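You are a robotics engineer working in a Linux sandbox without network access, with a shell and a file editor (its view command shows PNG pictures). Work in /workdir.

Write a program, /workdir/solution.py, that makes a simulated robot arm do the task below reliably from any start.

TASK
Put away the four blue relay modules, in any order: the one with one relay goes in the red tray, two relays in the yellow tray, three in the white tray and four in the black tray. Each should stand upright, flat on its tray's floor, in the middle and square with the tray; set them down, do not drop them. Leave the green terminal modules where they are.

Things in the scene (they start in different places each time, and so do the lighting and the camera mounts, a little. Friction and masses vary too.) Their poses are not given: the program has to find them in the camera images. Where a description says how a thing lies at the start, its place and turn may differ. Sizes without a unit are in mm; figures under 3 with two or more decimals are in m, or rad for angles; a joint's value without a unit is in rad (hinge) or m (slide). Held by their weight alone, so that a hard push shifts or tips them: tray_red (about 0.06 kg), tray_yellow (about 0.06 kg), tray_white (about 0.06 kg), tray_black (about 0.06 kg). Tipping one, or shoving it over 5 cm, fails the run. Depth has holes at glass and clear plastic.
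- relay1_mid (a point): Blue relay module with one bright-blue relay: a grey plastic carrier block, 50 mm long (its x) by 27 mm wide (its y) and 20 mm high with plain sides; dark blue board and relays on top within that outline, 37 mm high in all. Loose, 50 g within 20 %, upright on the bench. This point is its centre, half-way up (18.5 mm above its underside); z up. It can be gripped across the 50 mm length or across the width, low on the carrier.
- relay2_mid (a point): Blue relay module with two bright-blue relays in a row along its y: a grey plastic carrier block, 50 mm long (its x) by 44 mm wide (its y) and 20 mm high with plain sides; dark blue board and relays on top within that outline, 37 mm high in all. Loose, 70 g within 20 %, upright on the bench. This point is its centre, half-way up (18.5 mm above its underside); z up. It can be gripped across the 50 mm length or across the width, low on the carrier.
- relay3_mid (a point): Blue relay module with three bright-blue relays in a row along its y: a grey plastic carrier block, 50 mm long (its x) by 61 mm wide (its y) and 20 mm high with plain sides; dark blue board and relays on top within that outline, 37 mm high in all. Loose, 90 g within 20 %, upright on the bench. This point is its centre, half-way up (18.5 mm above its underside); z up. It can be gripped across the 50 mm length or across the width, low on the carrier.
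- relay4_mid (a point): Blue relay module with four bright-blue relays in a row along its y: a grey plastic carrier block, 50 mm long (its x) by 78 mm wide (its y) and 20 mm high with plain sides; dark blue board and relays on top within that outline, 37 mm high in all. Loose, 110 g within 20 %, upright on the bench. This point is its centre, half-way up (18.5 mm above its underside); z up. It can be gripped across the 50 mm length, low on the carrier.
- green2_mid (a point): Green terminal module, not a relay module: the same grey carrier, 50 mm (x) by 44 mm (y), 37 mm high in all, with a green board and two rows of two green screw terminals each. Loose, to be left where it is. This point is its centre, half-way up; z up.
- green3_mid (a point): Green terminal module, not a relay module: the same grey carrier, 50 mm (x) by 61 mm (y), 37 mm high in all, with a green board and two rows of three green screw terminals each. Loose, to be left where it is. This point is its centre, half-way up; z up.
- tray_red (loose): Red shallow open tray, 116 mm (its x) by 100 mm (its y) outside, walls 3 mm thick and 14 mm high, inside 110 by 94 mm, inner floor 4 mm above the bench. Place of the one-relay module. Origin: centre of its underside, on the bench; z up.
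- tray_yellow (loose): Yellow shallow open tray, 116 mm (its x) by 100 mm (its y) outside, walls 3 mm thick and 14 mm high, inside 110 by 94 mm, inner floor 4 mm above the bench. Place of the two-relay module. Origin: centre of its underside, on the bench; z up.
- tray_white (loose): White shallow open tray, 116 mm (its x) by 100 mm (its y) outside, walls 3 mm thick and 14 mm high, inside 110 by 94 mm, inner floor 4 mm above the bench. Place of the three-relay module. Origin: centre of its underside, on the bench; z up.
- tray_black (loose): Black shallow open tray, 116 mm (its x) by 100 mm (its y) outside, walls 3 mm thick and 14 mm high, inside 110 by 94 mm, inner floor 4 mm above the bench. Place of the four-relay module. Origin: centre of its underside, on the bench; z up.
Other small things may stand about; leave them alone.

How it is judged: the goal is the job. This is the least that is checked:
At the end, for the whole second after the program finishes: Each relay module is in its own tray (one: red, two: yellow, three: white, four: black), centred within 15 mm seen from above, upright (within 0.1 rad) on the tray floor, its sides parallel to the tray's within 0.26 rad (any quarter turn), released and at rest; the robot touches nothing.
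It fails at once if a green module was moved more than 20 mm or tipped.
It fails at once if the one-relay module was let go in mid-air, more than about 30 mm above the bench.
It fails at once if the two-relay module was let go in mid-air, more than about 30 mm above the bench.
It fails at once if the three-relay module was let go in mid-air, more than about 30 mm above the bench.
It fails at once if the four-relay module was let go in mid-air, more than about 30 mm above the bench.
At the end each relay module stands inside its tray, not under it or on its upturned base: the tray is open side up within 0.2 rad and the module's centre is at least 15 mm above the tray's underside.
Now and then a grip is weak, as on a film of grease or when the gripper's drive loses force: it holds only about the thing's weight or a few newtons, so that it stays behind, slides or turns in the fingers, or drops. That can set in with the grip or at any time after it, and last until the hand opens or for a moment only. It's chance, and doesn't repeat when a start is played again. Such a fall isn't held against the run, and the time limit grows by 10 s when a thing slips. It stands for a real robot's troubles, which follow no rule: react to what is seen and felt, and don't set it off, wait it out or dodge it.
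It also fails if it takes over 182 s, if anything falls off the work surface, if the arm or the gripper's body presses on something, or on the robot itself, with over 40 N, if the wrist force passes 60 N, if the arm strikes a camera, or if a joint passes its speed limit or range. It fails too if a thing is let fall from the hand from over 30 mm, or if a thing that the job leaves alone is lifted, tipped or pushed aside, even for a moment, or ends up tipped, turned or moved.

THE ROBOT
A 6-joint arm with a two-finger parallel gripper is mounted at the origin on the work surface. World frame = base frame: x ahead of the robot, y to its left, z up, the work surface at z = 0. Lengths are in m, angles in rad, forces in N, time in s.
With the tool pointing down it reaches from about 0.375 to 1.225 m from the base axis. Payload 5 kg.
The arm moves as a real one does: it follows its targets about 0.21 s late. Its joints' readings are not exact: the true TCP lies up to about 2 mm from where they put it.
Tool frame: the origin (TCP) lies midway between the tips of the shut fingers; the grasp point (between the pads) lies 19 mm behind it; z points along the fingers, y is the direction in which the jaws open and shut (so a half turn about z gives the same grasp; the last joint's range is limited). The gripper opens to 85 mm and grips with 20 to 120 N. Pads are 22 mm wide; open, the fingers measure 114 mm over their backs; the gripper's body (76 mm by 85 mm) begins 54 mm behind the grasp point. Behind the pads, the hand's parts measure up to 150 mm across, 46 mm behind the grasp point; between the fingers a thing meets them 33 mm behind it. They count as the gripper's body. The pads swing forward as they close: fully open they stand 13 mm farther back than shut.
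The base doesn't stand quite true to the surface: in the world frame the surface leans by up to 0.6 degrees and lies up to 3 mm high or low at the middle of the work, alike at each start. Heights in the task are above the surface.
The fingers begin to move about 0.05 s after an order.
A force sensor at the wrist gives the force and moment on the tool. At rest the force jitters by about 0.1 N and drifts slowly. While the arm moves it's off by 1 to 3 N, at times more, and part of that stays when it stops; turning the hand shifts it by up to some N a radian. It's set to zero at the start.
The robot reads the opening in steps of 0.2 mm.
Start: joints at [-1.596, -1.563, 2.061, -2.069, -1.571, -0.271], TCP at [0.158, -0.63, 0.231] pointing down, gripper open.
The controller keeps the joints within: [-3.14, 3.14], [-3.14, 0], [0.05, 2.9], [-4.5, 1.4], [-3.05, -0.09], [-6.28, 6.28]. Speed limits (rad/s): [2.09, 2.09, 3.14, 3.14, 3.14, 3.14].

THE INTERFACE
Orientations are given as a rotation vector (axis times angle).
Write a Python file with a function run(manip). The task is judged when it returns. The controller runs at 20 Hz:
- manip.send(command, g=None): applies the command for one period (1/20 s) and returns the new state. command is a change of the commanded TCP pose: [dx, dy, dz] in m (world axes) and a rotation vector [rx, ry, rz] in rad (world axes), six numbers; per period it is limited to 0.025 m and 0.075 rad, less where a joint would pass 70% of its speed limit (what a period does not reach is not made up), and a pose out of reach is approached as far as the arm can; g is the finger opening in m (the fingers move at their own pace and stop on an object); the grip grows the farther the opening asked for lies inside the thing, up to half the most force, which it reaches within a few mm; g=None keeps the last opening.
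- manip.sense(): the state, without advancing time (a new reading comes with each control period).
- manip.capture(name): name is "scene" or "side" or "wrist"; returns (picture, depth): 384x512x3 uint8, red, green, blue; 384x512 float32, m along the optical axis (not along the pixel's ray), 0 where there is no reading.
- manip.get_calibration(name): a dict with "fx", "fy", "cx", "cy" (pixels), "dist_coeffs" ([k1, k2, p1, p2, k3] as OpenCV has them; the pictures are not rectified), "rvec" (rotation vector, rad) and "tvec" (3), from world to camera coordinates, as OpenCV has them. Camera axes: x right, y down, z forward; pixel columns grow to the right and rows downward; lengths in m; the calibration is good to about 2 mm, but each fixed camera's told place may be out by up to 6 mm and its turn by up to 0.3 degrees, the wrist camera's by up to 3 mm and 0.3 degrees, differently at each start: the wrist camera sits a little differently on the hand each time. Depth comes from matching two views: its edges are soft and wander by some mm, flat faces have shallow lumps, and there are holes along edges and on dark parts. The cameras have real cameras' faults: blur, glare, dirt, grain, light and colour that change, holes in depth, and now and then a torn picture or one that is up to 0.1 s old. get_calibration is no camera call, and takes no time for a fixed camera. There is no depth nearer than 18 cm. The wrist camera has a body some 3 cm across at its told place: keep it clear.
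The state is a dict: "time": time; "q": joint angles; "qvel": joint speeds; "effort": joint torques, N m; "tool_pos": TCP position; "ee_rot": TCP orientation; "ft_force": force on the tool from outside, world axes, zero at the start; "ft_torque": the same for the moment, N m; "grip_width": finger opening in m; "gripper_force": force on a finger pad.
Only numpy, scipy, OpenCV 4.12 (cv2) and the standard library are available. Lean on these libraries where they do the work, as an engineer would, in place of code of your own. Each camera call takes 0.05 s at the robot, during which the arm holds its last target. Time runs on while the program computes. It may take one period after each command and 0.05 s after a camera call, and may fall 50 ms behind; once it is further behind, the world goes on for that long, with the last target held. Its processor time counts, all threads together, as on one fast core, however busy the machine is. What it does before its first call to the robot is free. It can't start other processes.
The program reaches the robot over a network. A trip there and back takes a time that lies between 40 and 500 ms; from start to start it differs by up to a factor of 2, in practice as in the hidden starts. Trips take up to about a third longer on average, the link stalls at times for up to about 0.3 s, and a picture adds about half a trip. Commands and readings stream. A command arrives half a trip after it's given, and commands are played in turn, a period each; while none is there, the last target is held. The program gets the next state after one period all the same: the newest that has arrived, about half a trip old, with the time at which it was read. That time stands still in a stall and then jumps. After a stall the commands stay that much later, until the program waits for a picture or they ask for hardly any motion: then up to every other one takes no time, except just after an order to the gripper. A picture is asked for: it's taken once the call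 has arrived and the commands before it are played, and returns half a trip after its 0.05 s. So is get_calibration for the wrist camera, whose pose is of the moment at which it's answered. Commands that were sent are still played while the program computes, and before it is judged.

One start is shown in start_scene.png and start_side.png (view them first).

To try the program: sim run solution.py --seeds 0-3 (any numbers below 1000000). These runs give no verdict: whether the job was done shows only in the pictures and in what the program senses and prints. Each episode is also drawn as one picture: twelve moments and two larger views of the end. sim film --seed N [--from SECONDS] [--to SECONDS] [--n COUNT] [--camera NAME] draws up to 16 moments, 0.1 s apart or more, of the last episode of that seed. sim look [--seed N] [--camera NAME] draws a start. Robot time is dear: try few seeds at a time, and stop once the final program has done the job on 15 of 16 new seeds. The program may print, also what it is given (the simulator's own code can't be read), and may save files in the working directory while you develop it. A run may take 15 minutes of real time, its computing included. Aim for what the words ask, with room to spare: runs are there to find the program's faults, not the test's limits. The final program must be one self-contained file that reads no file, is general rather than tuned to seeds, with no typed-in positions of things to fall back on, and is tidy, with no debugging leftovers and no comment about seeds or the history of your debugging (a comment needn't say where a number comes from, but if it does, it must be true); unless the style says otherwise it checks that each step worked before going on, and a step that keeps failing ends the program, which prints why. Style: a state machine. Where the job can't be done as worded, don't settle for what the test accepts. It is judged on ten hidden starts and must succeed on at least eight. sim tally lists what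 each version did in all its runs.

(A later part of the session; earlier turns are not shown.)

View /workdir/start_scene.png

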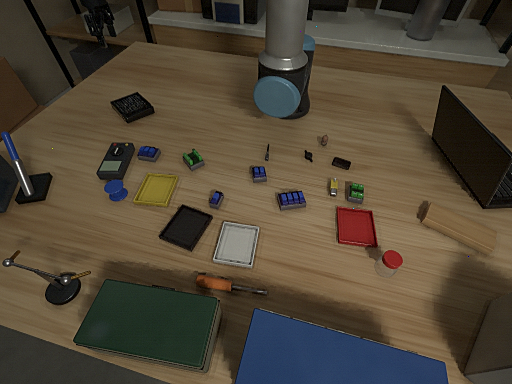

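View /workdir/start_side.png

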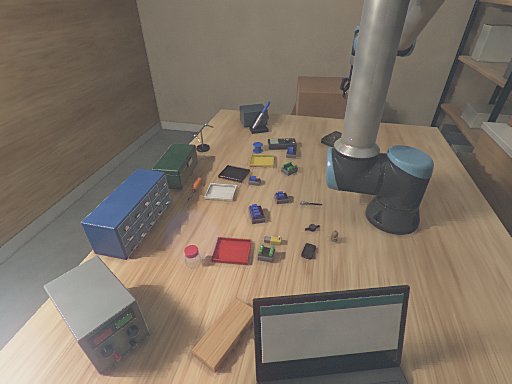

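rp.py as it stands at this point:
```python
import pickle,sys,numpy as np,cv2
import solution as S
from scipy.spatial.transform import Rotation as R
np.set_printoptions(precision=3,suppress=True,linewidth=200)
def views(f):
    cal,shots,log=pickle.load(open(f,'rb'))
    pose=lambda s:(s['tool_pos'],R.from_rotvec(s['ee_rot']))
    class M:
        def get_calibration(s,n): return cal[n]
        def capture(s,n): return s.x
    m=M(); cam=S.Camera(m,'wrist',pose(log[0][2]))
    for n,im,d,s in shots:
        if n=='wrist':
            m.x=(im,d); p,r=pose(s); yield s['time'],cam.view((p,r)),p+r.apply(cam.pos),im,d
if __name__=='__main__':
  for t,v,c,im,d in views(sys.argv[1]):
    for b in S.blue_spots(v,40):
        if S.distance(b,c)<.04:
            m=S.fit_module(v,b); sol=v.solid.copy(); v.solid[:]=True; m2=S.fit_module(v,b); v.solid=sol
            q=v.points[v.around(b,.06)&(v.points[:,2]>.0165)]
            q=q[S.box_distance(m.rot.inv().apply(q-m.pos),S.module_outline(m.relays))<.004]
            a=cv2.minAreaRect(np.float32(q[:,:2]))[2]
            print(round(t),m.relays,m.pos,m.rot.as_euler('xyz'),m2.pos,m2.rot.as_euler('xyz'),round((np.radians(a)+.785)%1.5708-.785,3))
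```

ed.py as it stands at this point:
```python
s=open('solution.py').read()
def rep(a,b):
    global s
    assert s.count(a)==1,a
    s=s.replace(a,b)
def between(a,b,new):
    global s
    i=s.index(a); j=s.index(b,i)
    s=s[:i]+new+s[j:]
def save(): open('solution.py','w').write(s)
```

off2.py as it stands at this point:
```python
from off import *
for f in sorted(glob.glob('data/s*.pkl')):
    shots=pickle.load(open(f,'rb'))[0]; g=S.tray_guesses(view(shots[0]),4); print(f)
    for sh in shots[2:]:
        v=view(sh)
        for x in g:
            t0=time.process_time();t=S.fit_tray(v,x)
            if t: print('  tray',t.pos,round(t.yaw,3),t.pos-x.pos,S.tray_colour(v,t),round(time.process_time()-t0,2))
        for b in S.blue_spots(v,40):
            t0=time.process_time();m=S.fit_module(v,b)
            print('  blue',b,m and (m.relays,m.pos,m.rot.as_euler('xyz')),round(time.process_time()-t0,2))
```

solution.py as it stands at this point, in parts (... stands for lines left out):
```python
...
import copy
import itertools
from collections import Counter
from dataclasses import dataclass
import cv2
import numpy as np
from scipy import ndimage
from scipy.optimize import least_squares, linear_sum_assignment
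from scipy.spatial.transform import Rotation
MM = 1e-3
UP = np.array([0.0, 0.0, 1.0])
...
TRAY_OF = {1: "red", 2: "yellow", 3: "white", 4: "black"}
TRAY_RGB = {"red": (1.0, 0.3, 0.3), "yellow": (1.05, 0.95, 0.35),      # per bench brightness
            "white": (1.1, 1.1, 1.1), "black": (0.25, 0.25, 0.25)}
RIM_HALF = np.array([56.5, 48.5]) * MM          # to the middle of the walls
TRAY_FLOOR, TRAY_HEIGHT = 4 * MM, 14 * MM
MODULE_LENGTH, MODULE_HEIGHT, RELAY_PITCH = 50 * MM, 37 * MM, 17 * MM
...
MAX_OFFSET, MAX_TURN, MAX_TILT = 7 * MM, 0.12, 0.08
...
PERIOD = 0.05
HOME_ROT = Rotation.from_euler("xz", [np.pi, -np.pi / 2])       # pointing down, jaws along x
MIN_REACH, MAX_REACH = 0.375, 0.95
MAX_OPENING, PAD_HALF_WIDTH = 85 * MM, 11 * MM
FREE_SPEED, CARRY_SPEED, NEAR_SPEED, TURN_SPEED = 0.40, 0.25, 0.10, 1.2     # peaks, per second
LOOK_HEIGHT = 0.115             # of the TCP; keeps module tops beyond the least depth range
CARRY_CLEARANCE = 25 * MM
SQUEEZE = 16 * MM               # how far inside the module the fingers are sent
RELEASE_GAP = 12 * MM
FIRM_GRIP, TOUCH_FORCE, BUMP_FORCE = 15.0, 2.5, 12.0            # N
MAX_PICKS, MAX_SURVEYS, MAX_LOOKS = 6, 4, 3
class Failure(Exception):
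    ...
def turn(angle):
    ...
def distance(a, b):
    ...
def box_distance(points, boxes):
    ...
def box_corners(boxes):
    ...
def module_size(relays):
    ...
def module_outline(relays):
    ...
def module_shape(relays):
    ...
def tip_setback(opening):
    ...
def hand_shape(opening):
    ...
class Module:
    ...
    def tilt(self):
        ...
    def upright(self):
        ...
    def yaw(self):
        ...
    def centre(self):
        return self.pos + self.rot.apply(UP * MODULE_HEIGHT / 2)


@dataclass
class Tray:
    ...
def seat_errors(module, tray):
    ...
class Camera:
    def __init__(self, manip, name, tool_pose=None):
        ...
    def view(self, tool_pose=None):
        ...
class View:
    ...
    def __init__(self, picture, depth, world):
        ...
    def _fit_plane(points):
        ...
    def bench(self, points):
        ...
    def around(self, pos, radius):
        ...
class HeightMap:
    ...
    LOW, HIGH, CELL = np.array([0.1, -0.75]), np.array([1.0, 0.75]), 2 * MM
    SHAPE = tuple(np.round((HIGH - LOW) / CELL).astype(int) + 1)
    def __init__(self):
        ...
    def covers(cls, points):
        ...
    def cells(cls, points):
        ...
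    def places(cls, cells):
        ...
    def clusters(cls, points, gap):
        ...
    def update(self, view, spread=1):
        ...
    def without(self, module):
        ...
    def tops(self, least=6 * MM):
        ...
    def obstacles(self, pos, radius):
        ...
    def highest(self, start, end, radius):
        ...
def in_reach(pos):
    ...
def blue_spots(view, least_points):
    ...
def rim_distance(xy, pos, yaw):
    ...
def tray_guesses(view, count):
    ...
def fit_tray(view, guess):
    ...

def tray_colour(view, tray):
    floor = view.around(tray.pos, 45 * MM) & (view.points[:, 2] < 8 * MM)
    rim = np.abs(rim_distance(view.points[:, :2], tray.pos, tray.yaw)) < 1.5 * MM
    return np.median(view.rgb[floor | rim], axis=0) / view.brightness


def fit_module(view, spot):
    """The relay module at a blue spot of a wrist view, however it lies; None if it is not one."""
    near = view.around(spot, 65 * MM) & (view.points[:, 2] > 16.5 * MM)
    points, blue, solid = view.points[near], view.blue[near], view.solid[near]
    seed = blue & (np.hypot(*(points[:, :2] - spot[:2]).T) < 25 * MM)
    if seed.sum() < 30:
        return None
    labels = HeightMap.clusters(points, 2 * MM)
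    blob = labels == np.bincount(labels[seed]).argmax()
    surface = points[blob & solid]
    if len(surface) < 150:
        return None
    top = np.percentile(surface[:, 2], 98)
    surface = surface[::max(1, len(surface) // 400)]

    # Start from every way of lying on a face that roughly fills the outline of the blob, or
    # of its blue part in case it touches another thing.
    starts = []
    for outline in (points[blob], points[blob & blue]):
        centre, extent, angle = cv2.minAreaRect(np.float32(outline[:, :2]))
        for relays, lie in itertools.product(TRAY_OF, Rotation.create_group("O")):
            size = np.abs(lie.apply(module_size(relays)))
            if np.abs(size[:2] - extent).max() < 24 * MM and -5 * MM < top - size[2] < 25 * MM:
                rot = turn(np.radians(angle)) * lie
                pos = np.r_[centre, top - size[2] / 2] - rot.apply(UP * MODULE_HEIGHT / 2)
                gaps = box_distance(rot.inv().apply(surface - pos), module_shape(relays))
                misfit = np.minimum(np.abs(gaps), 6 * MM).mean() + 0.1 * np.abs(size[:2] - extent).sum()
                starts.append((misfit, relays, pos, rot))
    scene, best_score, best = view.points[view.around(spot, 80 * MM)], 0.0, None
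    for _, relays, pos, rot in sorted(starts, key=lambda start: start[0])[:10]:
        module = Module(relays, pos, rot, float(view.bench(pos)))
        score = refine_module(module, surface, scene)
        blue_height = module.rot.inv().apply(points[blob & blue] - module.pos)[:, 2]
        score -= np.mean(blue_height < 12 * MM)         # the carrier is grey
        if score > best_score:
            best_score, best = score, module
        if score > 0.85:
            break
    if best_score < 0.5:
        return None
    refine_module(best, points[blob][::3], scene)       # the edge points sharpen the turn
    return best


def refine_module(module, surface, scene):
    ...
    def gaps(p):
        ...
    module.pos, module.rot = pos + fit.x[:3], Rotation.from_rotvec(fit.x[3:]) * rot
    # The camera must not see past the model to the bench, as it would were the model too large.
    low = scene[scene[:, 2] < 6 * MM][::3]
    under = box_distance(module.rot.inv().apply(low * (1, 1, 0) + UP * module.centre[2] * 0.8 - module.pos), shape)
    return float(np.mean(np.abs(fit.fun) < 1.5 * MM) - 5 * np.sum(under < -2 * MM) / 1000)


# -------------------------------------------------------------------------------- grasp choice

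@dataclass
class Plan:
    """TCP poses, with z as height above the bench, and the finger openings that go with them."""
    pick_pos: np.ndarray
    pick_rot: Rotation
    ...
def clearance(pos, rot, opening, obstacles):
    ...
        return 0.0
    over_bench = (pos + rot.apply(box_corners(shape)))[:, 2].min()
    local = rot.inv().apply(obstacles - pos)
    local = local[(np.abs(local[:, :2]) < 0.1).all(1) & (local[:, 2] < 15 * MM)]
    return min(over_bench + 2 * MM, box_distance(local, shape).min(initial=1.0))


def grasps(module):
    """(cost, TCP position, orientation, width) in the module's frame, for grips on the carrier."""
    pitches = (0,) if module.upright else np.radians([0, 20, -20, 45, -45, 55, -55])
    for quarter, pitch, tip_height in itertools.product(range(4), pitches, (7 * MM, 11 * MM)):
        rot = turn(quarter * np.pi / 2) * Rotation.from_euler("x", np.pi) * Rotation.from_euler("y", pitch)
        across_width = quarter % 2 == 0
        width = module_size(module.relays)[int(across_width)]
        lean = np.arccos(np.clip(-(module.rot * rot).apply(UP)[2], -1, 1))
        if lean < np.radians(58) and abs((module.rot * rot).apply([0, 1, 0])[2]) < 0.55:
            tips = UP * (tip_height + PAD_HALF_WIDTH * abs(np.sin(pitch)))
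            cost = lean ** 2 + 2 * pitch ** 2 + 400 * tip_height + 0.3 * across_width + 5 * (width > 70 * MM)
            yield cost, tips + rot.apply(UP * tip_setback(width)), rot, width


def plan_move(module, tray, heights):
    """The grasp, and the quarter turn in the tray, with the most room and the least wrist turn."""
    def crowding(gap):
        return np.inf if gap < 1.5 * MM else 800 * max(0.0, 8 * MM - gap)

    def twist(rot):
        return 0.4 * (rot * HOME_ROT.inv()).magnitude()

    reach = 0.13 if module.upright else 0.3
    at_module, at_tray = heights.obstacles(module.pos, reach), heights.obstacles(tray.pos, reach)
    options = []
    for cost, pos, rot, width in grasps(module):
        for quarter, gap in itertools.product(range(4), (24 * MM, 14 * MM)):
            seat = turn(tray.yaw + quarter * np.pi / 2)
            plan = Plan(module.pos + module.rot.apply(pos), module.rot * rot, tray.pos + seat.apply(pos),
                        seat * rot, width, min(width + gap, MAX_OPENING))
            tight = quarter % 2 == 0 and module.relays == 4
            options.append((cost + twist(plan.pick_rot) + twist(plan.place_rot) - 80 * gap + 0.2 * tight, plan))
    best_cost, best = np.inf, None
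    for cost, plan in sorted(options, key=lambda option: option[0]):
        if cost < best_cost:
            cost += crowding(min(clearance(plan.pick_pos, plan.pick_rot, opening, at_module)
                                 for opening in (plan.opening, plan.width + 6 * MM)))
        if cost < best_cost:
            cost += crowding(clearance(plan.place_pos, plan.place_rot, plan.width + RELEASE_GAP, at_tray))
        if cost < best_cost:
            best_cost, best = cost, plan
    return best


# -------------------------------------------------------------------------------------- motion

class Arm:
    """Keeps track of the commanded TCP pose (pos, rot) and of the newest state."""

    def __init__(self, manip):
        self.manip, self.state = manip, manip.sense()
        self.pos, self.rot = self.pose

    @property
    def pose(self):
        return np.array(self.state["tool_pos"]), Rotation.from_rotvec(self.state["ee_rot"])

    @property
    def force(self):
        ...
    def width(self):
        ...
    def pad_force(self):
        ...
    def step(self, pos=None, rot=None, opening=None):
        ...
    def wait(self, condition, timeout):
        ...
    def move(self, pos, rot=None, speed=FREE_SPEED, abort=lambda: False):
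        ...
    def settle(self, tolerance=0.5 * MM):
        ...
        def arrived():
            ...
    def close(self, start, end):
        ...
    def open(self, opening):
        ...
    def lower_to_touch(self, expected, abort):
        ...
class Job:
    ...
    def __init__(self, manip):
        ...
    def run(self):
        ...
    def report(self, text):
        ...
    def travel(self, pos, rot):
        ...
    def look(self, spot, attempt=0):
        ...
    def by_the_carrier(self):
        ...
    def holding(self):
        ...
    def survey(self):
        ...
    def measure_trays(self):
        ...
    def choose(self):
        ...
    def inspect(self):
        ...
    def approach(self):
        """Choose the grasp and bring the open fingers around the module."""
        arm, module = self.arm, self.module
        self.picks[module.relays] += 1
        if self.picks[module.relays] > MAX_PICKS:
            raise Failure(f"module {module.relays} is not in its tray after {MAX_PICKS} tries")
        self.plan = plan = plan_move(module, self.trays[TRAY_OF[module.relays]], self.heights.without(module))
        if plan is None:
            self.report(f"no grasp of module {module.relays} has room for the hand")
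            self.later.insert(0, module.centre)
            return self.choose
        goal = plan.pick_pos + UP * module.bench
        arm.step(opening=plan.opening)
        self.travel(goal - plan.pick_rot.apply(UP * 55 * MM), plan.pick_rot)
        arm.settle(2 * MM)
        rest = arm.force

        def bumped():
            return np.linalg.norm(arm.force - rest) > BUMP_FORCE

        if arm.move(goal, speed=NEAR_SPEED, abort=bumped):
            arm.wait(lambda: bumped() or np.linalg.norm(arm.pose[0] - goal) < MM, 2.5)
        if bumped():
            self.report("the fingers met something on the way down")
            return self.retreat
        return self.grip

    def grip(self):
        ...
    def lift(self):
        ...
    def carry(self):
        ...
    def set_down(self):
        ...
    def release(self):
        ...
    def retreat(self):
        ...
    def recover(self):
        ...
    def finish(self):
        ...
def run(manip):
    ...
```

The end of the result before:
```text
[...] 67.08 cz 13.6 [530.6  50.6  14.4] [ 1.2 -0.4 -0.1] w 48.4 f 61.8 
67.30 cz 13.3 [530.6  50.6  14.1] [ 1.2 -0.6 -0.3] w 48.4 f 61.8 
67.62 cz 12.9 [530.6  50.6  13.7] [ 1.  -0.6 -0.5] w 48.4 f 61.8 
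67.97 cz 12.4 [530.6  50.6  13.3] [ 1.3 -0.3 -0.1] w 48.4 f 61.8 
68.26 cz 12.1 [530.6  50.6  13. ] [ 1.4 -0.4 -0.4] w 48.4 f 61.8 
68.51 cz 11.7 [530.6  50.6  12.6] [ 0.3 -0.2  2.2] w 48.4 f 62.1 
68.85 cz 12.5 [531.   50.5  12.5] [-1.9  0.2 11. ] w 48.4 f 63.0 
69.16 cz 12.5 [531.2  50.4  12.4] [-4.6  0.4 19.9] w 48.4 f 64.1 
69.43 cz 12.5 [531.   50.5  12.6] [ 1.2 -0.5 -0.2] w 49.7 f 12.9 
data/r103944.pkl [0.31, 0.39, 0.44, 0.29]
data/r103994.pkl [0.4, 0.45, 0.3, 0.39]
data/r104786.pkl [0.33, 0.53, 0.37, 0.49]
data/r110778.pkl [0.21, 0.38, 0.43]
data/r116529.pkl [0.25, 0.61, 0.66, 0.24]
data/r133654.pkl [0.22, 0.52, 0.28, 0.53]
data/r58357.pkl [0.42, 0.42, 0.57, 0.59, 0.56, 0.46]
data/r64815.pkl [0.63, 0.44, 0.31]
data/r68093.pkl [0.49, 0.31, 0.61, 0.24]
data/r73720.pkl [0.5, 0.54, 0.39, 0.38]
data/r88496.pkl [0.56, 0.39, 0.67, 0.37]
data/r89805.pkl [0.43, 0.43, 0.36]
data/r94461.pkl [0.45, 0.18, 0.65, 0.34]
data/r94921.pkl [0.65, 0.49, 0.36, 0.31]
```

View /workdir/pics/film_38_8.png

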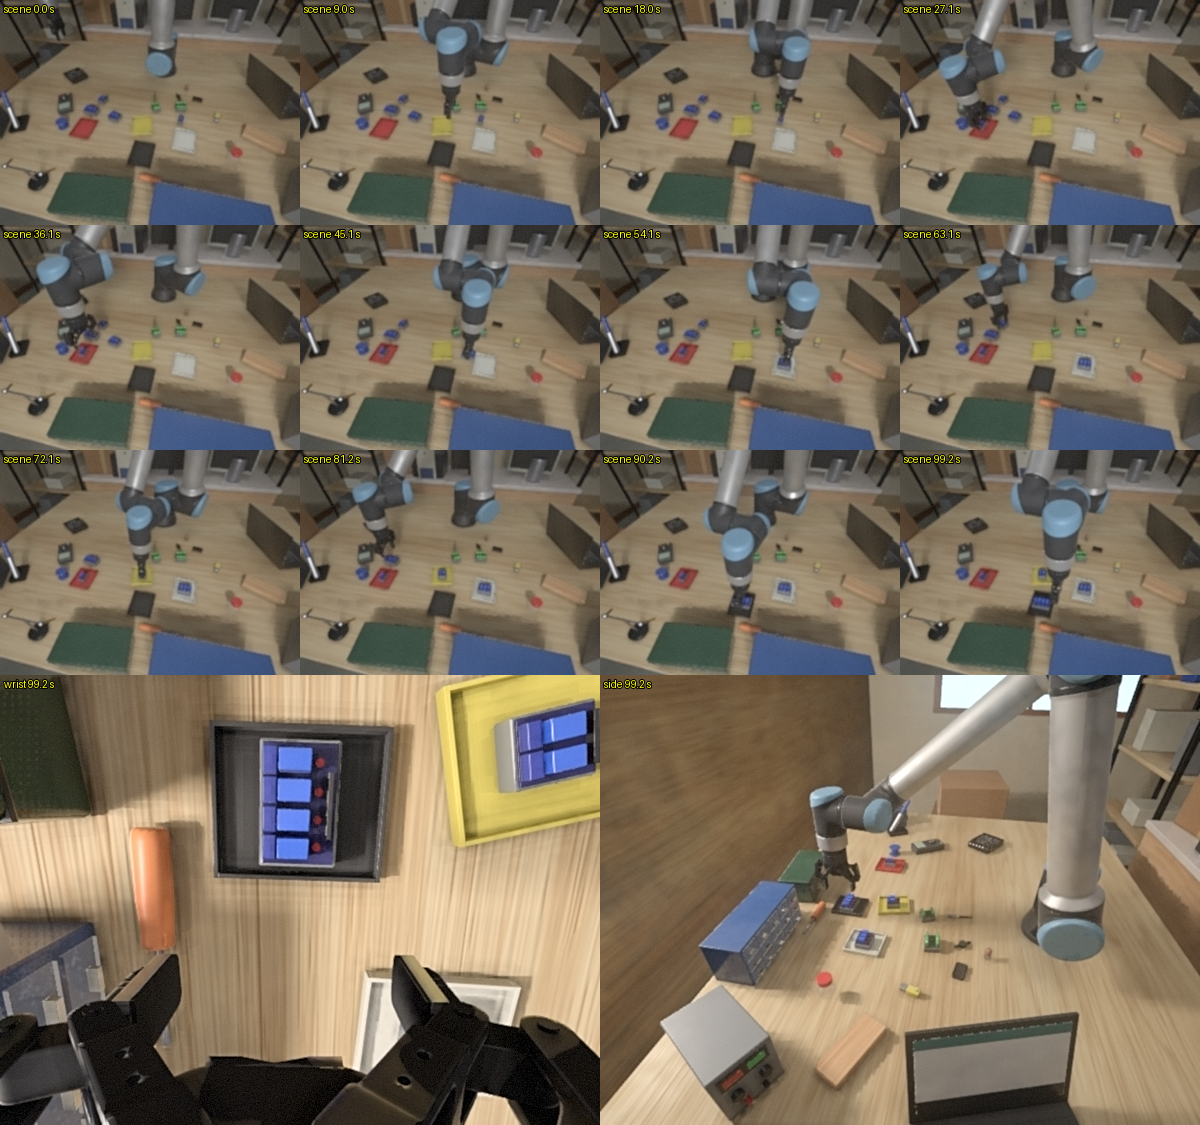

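```bash
cd /workdir; cat > drop.py <<'E'

_carry=Job.carry; _seen=set()
def carry(self):
    n=self.module.relays
    if n in _seen or n not in FR: return _carry(self)
    _seen.add(n); arm=self.arm; st=arm.manip.send; total=distance(arm.pos,self.plan.place_pos); k=[0]
    def send(c,g=None):
        if k[0] or distance(arm.pos,self.plan.place_pos)<FR[n](total):
            k[0]+=1
            if k[0]==4: g=self.plan.width+.002
            if k[0]==8: g=self.plan.width-SQUEEZE
        return st(c,g)
    arm.manip.send=send
    return _carry(self)
Job.carry=carry
E
(cat solution.py tail.py drop.py; echo "FR={1:lambda t:.055,2:lambda t:t/2,4:lambda t:.09}") > dev.py; sim run dev.py --seeds 9
```

```text
seed 9: ran (83.88 s, 1.38 s of it while the program computed)
  peaks (forces smoothed over 0.04 s; joint_speed as a share of its limit): {'wrist_N': 21.82, 'joint_speed': 0.39}
  printed:
      14.8 s  module 3 is at [ 0.462 -0.06  -0.   ], tilted 0.01 rad
         plan w 50 open 74 clear 14.6 6.5 [ 0.462 -0.06   0.004] [ 0.  -0.  -0.4] [ 0.   -0.    0.22]
      27.8 s  touched down +0.2 mm from the expected height
      30.6 s  module 3 stands in the white tray: 1.9 mm off the middle, 0.008 rad off square, tilted 0.005 rad
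      32.6 s  module 2 is at [ 0.477 -0.326  0.   ], tilted 0.01 rad
         plan w 50 open 74 clear 14.9 7.2 [ 0.477 -0.326  0.004] [ 0.   -0.    0.46] [ 0.   -0.   -0.06]
      40.3 s  module 2 slipped out near [ 0.595 -0.045  0.046]
      43.8 s  module 2 is at [ 0.59  -0.086  0.004], tilted 0.01 rad
      43.8 s  no grasp of module 2 has room for the hand
      46.0 s  module 1 is at [ 0.423 -0.146  0.   ], tilted 0.01 rad
      46.0 s  no grasp of module 1 has room for the hand
      48.1 s  module 4 is at [ 0.355 -0.271  0.   ], tilted 0.00 rad
         plan w 50 open 74 clear 14.8 7.2 [ 0.355 -0.271  0.004] [ 0.   -0.   -0.08] [ 0.   -0.    0.05]
      56.8 s  module 4 slipped out near [0.617 0.185 0.07 ]
      60.3 s  module 4 is at [0.596 0.155 0.014], tilted 0.00 rad
         plan w 50 open 74 clear 15.1 9.1 [0.596 0.155 0.022] [0.  0.  0.1] [ 0.   -0.    0.05]
      72.1 s  touched down +0.7 mm from the expected height
      74.8 s  module 4 stands in the black tray: 2.2 mm off the middle, 0.004 rad off square, tilted 0.004 rad
      77.6 s  module 1 is at [ 0.423 -0.146  0.   ], tilted 0.02 rad
      77.6 s  no grasp of module 1 has room for the hand
      78.3 s  module 1 is at [ 0.423 -0.146  0.   ], tilted 0.01 rad
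      78.3 s  no grasp of module 1 has room for the hand
      79.3 s  module 1 is at [ 0.423 -0.146  0.   ], tilted 0.01 rad
      79.3 s  no grasp of module 1 has room for the hand
      80.0 s  module 1 is at [ 0.423 -0.146  0.   ], tilted 0.00 rad
      80.0 s  no grasp of module 1 has room for the hand
      81.0 s  module 1 is at [ 0.424 -0.146 -0.   ], tilted 0.01 rad
      81.0 s  no grasp of module 1 has room for the hand
      82.0 s  module 1 is at [ 0.423 -0.147 -0.   ], tilted 0.01 rad
    stopped: module 1 is not in its tray after 6 tries
    data/r89805.pkl
seed 9 drawn, picture: /workdir/pics/film_39_9.png
1 run
```

```bash
cd /workdir; cat > sh.py <<'E'
import sys
from rp import *
o=[]
for t,v,c,im,d in views(sys.argv[1]):
    if any(abs(t-float(x))<.7 for x in sys.argv[2:]): o.append(im[...,::-1]); print(t)
cv2.imwrite('pics/sh.png',np.hstack(o[:4]))
E
python3 sh.py data/r89805.pkl 42 43.4 60
```

View /workdir/pics/sh.png

```text
42.1
43.8333
60.3417
```

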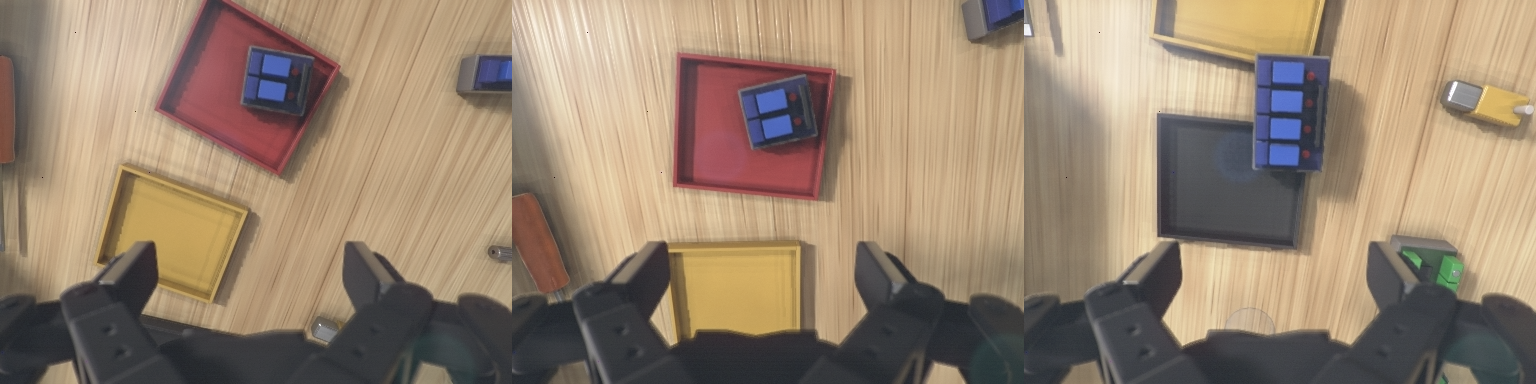

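```bash
cd /workdir; python3 - <<'E'
from ed import *
between("def grasps(module):","# -------------------------------------------------------------------------------------- motion",'''def grasps(module):
    """(cost, TCP position, orientation, width) in the module's frame, for grips on the carrier.

    Low, central and straight is best; the others serve a module that has fallen awkwardly.
    """
    pitches = (0,) if module.upright else np.radians([0, 20, -20, 45, -45, 55, -55])
    for quarter, pitch in itertools.product(range(4), pitches):
        square = turn(quarter * np.pi / 2) * Rotation.from_euler("x", np.pi)
        rot = square * Rotation.from_euler("y", pitch)
        across_width = quarter % 2 == 0
        length, width = module_size(module.relays)[[0, 1] if across_width else [1, 0]]
        lean = np.arccos(np.clip(-(module.rot * rot).apply(UP)[2], -1, 1))
        if lean > np.radians(58) or abs((module.rot * rot).apply([0, 1, 0])[2]) > 0.55:
            continue
        shifts = (0, length / 5, -length / 5) if pitch == 0 else (0,)
        for height, shift in itertools.product((7 * MM, 10.5 * MM, 13.5 * MM), shifts):
            tips = UP * (height + PAD_HALF_WIDTH * abs(np.sin(pitch))) + square.apply([shift, 0, 0])
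            cost = (lean ** 2 + 2 * pitch ** 2 + 400 * height + 100 * abs(shift)
                    + 0.3 * across_width + 5 * (width > 70 * MM))
            yield cost, tips + rot.apply(UP * tip_setback(width)), rot, width


def plan_move(module, tray, heights):
    """The grasp, and the quarter turn in the tray, with the most room and the least wrist turn."""
    def crowding(gap):
        return np.inf if gap < 1.5 * MM else 800 * max(0.0, 8 * MM - gap)

    def twist(rot):
        return 0.4 * (rot * HOME_ROT.inv()).magnitude()

    reach = 0.13 if module.upright else 0.3
    at_module, at_tray = heights.obstacles(module.pos, reach), heights.obstacles(tray.pos, reach)
    in_the_way = at_tray[at_tray[:, 2] > TRAY_HEIGHT + 4 * MM] - tray.pos
    seats = [seat for seat in (turn(tray.yaw + quarter * np.pi / 2) for quarter in range(4))
             if np.all(box_distance(seat.inv().apply(in_the_way), module_outline(module.relays)) > 4 * MM)]
    options = []
    for (cost, pos, rot, width), seat, gap in itertools.product(grasps(module), seats, (24 * MM, 14 * MM)):
        plan = Plan(module.pos + module.rot.apply(pos), module.rot * rot, tray.pos + seat.apply(pos),
                    seat * rot, width, min(width + gap, MAX_OPENING))
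        options.append((cost + twist(plan.pick_rot) + twist(plan.place_rot) - 80 * gap, plan))
    best_cost, best = np.inf, None
    for cost, plan in sorted(options, key=lambda option: option[0]):
        if cost < best_cost:
            cost += crowding(min(clearance(plan.pick_pos, plan.pick_rot, opening, at_module)
                                 for opening in (plan.opening, plan.width + 6 * MM)))
        if cost < best_cost:
            cost += crowding(clearance(plan.place_pos, plan.place_rot, plan.width + RELEASE_GAP, at_tray))
        if cost < best_cost:
            best_cost, best = cost, plan
    return best


''')
rep("self.later.insert(0, module.centre)","self.later.append(module.centre)")
rep('''f"no grasp of module {module.relays} has room for the hand"''','''f"no room to move module {module.relays} yet"''')
between("def fit_module(view, spot):","# -------------------------------------------------------------------------------- grasp",'''def module_starts(outlines, surface):
    """(relays, pos, rot) for each way of lying on a face that roughly fills an outline, best first."""
    top, starts = np.percentile(surface[:, 2], 98), []
    for outline in outlines:
        centre, extent, angle = cv2.minAreaRect(np.float32(outline[:, :2]))
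        for relays, lie in itertools.product(TRAY_OF, Rotation.create_group("O")):
            size = np.abs(lie.apply(module_size(relays)))
            if np.abs(size[:2] - extent).max() < 24 * MM and -5 * MM < top - size[2] < 25 * MM:
                rot = turn(np.radians(angle)) * lie
                pos = np.r_[centre, top - size[2] / 2] - rot.apply(UP * MODULE_HEIGHT / 2)
                gaps = box_distance(rot.inv().apply(surface - pos), module_shape(relays))
                misfit = np.minimum(np.abs(gaps), 6 * MM).mean() + 0.1 * np.abs(size[:2] - extent).sum()
                starts.append((misfit, relays, pos, rot))
    return [start[1:] for start in sorted(starts, key=lambda start: start[0])]


def refine_module(module, surface):
    """Move the module so that its shape passes through the surface points."""
    shape, pos, rot = module_shape(module.relays), module.pos, module.rot

    def gaps(p):
        return box_distance((Rotation.from_rotvec(p[3:]) * rot).inv().apply(surface - pos - p[:3]), shape)

    fit = least_squares(gaps, np.zeros(6), loss="cauchy", f_scale=1.2 * MM,
                        x_scale=[MM] * 3 + [0.03] * 3, max_nfev=20, ftol=1e-3)
    module.pos, module.rot = pos + fit.x[:3], Rotation.from_rotvec(fit.x[3:]) * rot


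def module_score(module, surface, blue, floor):
    """How well the module explains the surface points (1 at best), some of which are blue."""
    shape, local = module_shape(module.relays), module.local(surface)
    its_own = blue | (box_distance(local, module_outline(module.relays)) < 8 * MM)
    explained = np.mean(np.abs(box_distance(local[its_own], shape)) < 1.5 * MM)
    blue_carrier = np.mean(local[blue, 2] < 12 * MM)
    seen_through = box_distance(module.local(floor + UP * 0.8 * module.centre[2]), shape) < -2 * MM
    return explained - blue_carrier - seen_through.sum() / 600


def fit_module(view, spot):
    """The relay module at a blue spot of a wrist view, however it lies; None if it is not one."""
    near = view.around(spot, 65 * MM) & (view.points[:, 2] > TRAY_HEIGHT + 2.5 * MM)
    points, blue = view.points[near], view.blue[near]
    seed = blue & (np.hypot(*(points[:, :2] - spot[:2]).T) < 25 * MM)
    if seed.sum() < 30:
        return None
    labels = HeightMap.clusters(points, 2 * MM)
    blob = labels == np.bincount(labels[seed]).argmax()
    sample = np.flatnonzero(blob & view.solid[near])
    sample = sample[::max(1, len(sample) // 400)]
    if blue[sample].sum() < 20:
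        return None
    floor = view.points[view.around(spot, 80 * MM) & (view.points[:, 2] < 6 * MM)] * (1, 1, 0)
    best_score, best = 0.5, None
    # The outline of the blue part serves where the module touches another thing.
    for relays, pos, rot in module_starts((points[blob], points[blob & blue]), points[sample])[:12]:
        module = Module(relays, pos, rot, float(view.bench(pos)))
        refine_module(module, points[sample])
        score = module_score(module, points[sample], blue[sample], floor)
        if score > best_score:
            best_score, best = score, module
        if score > 0.9:
            break
    if best is not None:            # the edge points sharpen the turn
        edges = points[blob][::3]
        refine_module(best, edges[box_distance(best.local(edges), module_outline(best.relays)) < 3 * MM])
    return best


''')
rep('''        return self.pos + self.rot.apply(UP * MODULE_HEIGHT / 2)
''','''        return self.pos + self.rot.apply(UP * MODULE_HEIGHT / 2)

    def local(self, points):
        return self.rot.inv().apply(points - self.pos)
''')
save()
E
cat > t.py <<'E'
from rp import *
import glob,time,copy
sc=[]; o=S.module_score
def ms(*a): sc.append(o(*a)); return sc[-1]
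S.module_score=ms
for f in sorted(glob.glob('data/r*.pkl')):
  out=[]
  for t,v,c,im,d in views(f):
    for b in S.blue_spots(v,40):
        if S.distance(b,c)<.04:
            sc.clear(); m=S.fit_module(v,b); out.append('%s:%.2f/%d'%(m and m.relays,max(sc),len(sc))+('' if not m or m.upright else ' T%.2f'%m.tilt))
  print(f,*out)
# touching neighbour: a grey copy of the module, turned and pushed against it
for t,v,c,im,d in views('data/r94921.pkl'):
    for b in S.blue_spots(v,40):
        if S.distance(b,c)<.04:
          m=S.fit_module(v,b)
          for ax in (0,1):
            k=(S.box_distance(m.local(v.points),S.module_outline(m.relays))<.001)&(v.points[:,2]>.01)
            w=copy.copy(v); sh=np.eye(3)[ax]*S.module_size(m.relays)[ax]+np.eye(3)[1-ax]*.012
            w.points=np.r_[v.points,v.points[k]+m.rot.apply(sh)]; w.blue=np.r_[v.blue,np.zeros(k.sum(),bool)]; w.solid=np.r_[v.solid,v.solid[k]]
            m2=S.fit_module(w,b); print(m.relays,m2 and (m2.relays,(m2.pos-m.pos).round(3),round(m2.yaw-m.yaw,2)),end=' | ')
E
python3 t.py; echo; python3 off2.py | grep "0.04 *\]"|grep blue
```

```text
data/r103944.pkl 3:0.95/1 3:0.96/1 3:0.94/1 3:0.95/1 2:0.94/1 2:0.95/1 4:0.95/1 4:0.97/1 1:0.96/1 1:0.96/1
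data/r103994.pkl 4:0.96/1 4:0.95/1 2:0.97/1 2:0.94/1 3:0.95/1 3:0.95/1 1:0.94/1 1:0.95/1
data/r104786.pkl 1:0.95/1 1:0.93/1 3:0.94/1 3:0.97/1 2:0.94/1 2:0.96/1 4:0.96/1 4:0.95/1
data/r110778.pkl 1:0.96/1 1:0.96/1 3:0.96/1 3:0.98/1 3:0.95/1 3:0.95/1 2:0.95/1 2:0.95/1 4:0.96/1 4:0.97/1
data/r116529.pkl 4:0.97/1 4:0.96/1 1:0.94/1 1:0.96/1 1:0.96/1 1:0.96/1 2:0.95/1 2:0.93/1 3:0.95/1 3:0.97/1
data/r133654.pkl 4:0.96/1 4:0.96/1 1:0.94/1 1:0.94/1 3:0.96/1 3:0.97/1 2:0.96/1 2:0.94/1
data/r58357.pkl 4:0.96/1 4:0.96/1 T0.15 4:0.97/1 T0.14 4:0.97/1 3:0.95/1 3:0.95/1 3:0.97/1 2:0.94/1 2:0.95/1 1:0.95/1 1:0.98/1 T1.56 1:0.96/1
data/r64815.pkl 2:0.94/1 2:0.95/1 3:0.97/1 3:0.95/1 1:0.94/1 1:0.96/1 4:0.96/1 4:0.96/1 4:0.95/1 4:0.96/1
data/r68093.pkl 4:0.95/1 4:0.97/1 1:0.96/1 1:0.97/1 1:0.96/1 3:0.96/1 3:0.96/1 2:0.95/1 2:0.95/1
data/r73720.pkl 3:0.97/1 3:0.97/1 1:0.95/1 1:0.95/1 4:0.96/1 4:0.96/1 2:0.95/1 2:0.94/1
data/r88496.pkl 1:0.95/1 1:0.95/1 4:0.94/1 4:0.97/1 2:0.95/1 2:0.96/1 3:0.94/1 3:0.95/1
data/r89805.pkl 3:0.95/1 3:0.96/1 2:0.95/1 2:0.93/1 2:0.95/1 1:0.94/1 4:0.96/1 4:0.97/1 4:0.94/1 4:0.95/1 1:0.96/1 1:0.96/1 1:0.94/1 1:0.97/1 1:0.95/1 1:0.97/1
data/r94461.pkl 3:0.95/1 3:0.96/1 2:0.95/1 2:0.95/1 4:0.96/1 4:0.95/1 1:0.96/1 1:0.94/1
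data/r94921.pkl 1:0.94/1 1:0.96/1 4:0.95/1 4:0.95/1 2:0.93/1 2:0.93/1 3:0.94/1 3:0.96/1
1 (1, array([ 0.001, -0.   ,  0.   ]), 0.0) | 1 (1, array([0.001, 0.002, 0.   ]), 0.07) | 1 (1, array([0.001, 0.   , 0.   ]), -0.0) | 1 (1, array([-0.   ,  0.001,  0.   ]), 0.03) | 4 (4, array([0.001, 0.   , 0.   ]), -0.01) | 4 (4, array([-0.,  0.,  0.]), -0.0) | 4 (4, array([ 0.001, -0.   ,  0.   ]), -0.0) | 4 (4, array([0., 0., 0.]), -0.0) | 2 (2, array([0.001, 0.   , 0.   ]), -0.03) | 2 (2, array([-0.   ,  0.001,  0.   ]), -0.0) | 2 (2, array([0.001, 0.   , 0.   ]), -0.01) | 2 (2, array([-0.   ,  0.001,  0.   ]), 0.01) | 3 (3, array([0.001, 0.   , 0.   ]), -0.06) | 3 (3, array([0.   , 0.001, 0.   ]), -0.0) | 3 None | 3 (3, array([0.   , 0.001, 0.   ]), 0.0) | 
  blue [ 0.634 -0.367  0.04 ] None 0.14
  blue [ 0.62 -0.36  0.04] None 0.16
  blue [ 0.647 -0.376  0.04 ] None 0.16
  blue [ 0.653 -0.425  0.04 ] None 0.25
```

```bash
cd /workdir; sed -i 's/best_score, best = 0.5, None/best_score, best = 0.6, None/' solution.py; (cat solution.py tail.py drop.py; echo "FR={1:lambda t:.075,2:lambda t:t/2,3:lambda t:.04}") > dev.py; sim run dev.py --seeds 9-10
```

```text
seed 9: ran (137.97 s, 1.42 s of it while the program computed)
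  peaks (forces smoothed over 0.04 s; joint_speed as a share of its limit): {'wrist_N': 21.79, 'joint_speed': 0.42}
  printed:
      14.8 s  module 3 is at [ 0.462 -0.061 -0.   ], tilted 0.01 rad
         plan w 50 open 74 clear 14.6 7.4 [ 0.463 -0.061  0.004] [ 0.   -0.   -0.41] [ 0.   -0.    0.21]
      22.6 s  module 3 slipped out near [ 0.632 -0.245  0.027]
      26.2 s  module 3 is at [ 0.619 -0.234  0.004], tilted 0.01 rad
         plan w 50 open 74 clear 7.9 10.1 [ 0.619 -0.234  0.014] [ 0.   -0.    0.26] [ 0.   -0.    0.22]
      38.0 s  touched down +0.6 mm from the expected height
      40.6 s  module 3 stands in the white tray: 1.8 mm off the middle, 0.001 rad off square, tilted 0.004 rad
      42.7 s  module 2 is at [ 0.477 -0.326  0.   ], tilted 0.01 rad
         plan w 50 open 74 clear 14.8 6.9 [ 0.477 -0.326  0.004] [ 0.   -0.    0.47] [ 0.   -0.   -0.06]
      50.2 s  module 2 slipped out near [ 0.593 -0.05   0.046]
      53.8 s  module 2 is at [ 0.587 -0.095  0.01 ], tilted 0.19 rad
         plan w 50 open 74 clear 12.2 7.8 [ 0.587 -0.092  0.017] [0.17 0.15 0.39] [ 0.35 -0.01 -0.06]
      68.9 s  touched down +0.9 mm from the expected height
      71.7 s  module 2 stands in the yellow tray: 1.3 mm off the middle, 0.013 rad off square, tilted 0.012 rad
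      74.1 s  module 1 is at [ 0.423 -0.146  0.   ], tilted 0.01 rad
         plan w 50 open 74 clear 14.9 7.3 [ 0.423 -0.146  0.004] [0.   0.   0.28] [ 0.   -0.   -0.18]
      81.5 s  module 1 slipped out near [ 0.612 -0.075  0.028]
      85.2 s  module 1 is at [ 0.587 -0.091  0.004], tilted 0.01 rad
         plan w 50 open 74 clear 7.6 10.1 [ 0.587 -0.091  0.014] [ 0.   -0.    0.09] [ 0.    0.   -0.18]
      95.5 s  touched down +5.2 mm from the expected height
      98.1 s  module 1 stands in the red tray: 1.5 mm off the middle, 0.005 rad off square, tilted 0.009 rad
     100.1 s  module 2 stands in the yellow tray: 1.4 mm off the middle, 0.021 rad off square, tilted 0.009 rad
     102.9 s  module 4 is at [ 0.355 -0.271  0.   ], tilted 0.01 rad
         plan w 50 open 74 clear 14.8 7.4 [ 0.355 -0.271  0.004] [ 0.   -0.   -0.08] [ 0.   -0.    0.05]
     107.8 s  the grip on module 4 went slack
     115.5 s  touched down -0.1 mm from the expected height
     118.1 s  module 4 is at [ 0.354 -0.271  0.   ], tilted 0.01 rad
         plan w 50 open 74 clear 14.8 7.4 [ 0.354 -0.271  0.004] [ 0.   -0.   -0.09] [ 0.   -0.    0.05]
     133.3 s  touched down +0.7 mm from the expected height
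     136.0 s  module 4 stands in the black tray: 1.2 mm off the middle, 0.004 rad off square, tilted 0.004 rad
     136.0 s  all four modules are put away
    data/r89805.pkl
seed 10: stopped at 124.03 s: the force at the wrist passed 60 N (124.03 s, 0.86 s of it while the program computed)
  peaks (forces smoothed over 0.04 s; joint_speed as a share of its limit): {'wrist_N': 67.79, 'joint_speed': 0.52}
  printed:
      15.5 s  module 1 is at [0.48  0.125 0.   ], tilted 0.01 rad
         plan w 50 open 74 clear 14.8 7.2 [0.48  0.125 0.004] [ 0.   0.  -0.3] [ 0.   -0.   -0.13]
      25.0 s  module 1 slipped out near [ 0.56  -0.294  0.071]
      28.6 s  module 1 is at [ 0.561 -0.272  0.017], tilted 1.55 rad
         plan w 50 open 74 clear 2.0 8.2 [ 0.554 -0.285  0.015] [ 0.58 -0.15 -0.51] [-0.08 -1.4   2.69]
      48.3 s  touched down -1.4 mm from the expected height
      54.9 s  module 1 stands in the red tray: 2.6 mm off the middle, 0.019 rad off square, tilted 0.005 rad
      57.4 s  module 4 is at [ 0.386 -0.27   0.   ], tilted 0.00 rad
         plan w 50 open 74 clear 14.9 7.4 [ 0.386 -0.27   0.004] [0.   0.   0.61] [ 0.   -0.   -0.19]
      74.4 s  touched down +0.8 mm from the expected height
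      77.3 s  module 4 stands in the black tray: 3.3 mm off the middle, 0.002 rad off square, tilted 0.002 rad
      80.4 s  module 2 is at [0.392 0.272 0.   ], tilted 0.01 rad
         plan w 50 open 74 clear 14.8 7.4 [0.392 0.272 0.004] [ 0.   -0.    0.13] [0.   0.   0.14]
      88.3 s  module 2 slipped out near [0.648 0.19  0.048]
      92.4 s  module 2 is at [0.559 0.23  0.   ], tilted 0.01 rad
         plan w 44 open 68 clear 13.5 9.7 [0.559 0.231 0.008] [ 0.   -0.   -1.42] [-0.    0.    0.14]
     109.4 s  touched down +0.7 mm from the expected height
     112.3 s  module 2 stands in the yellow tray: 2.1 mm off the middle, 0.029 rad off square, tilted 0.010 rad
     115.4 s  module 3 is at [ 0.397 -0.154  0.   ], tilted 0.01 rad
         plan w 50 open 74 clear 14.8 6.9 [ 0.398 -0.154  0.004] [-0.   -0.   -0.06] [-0.   -0.   -0.03]
    data/r88496.pkl
seed 9 drawn, picture: /workdir/pics/film_41_9.png
seed 10 drawn, picture: /workdir/pics/film_41_10.png
2 run
```

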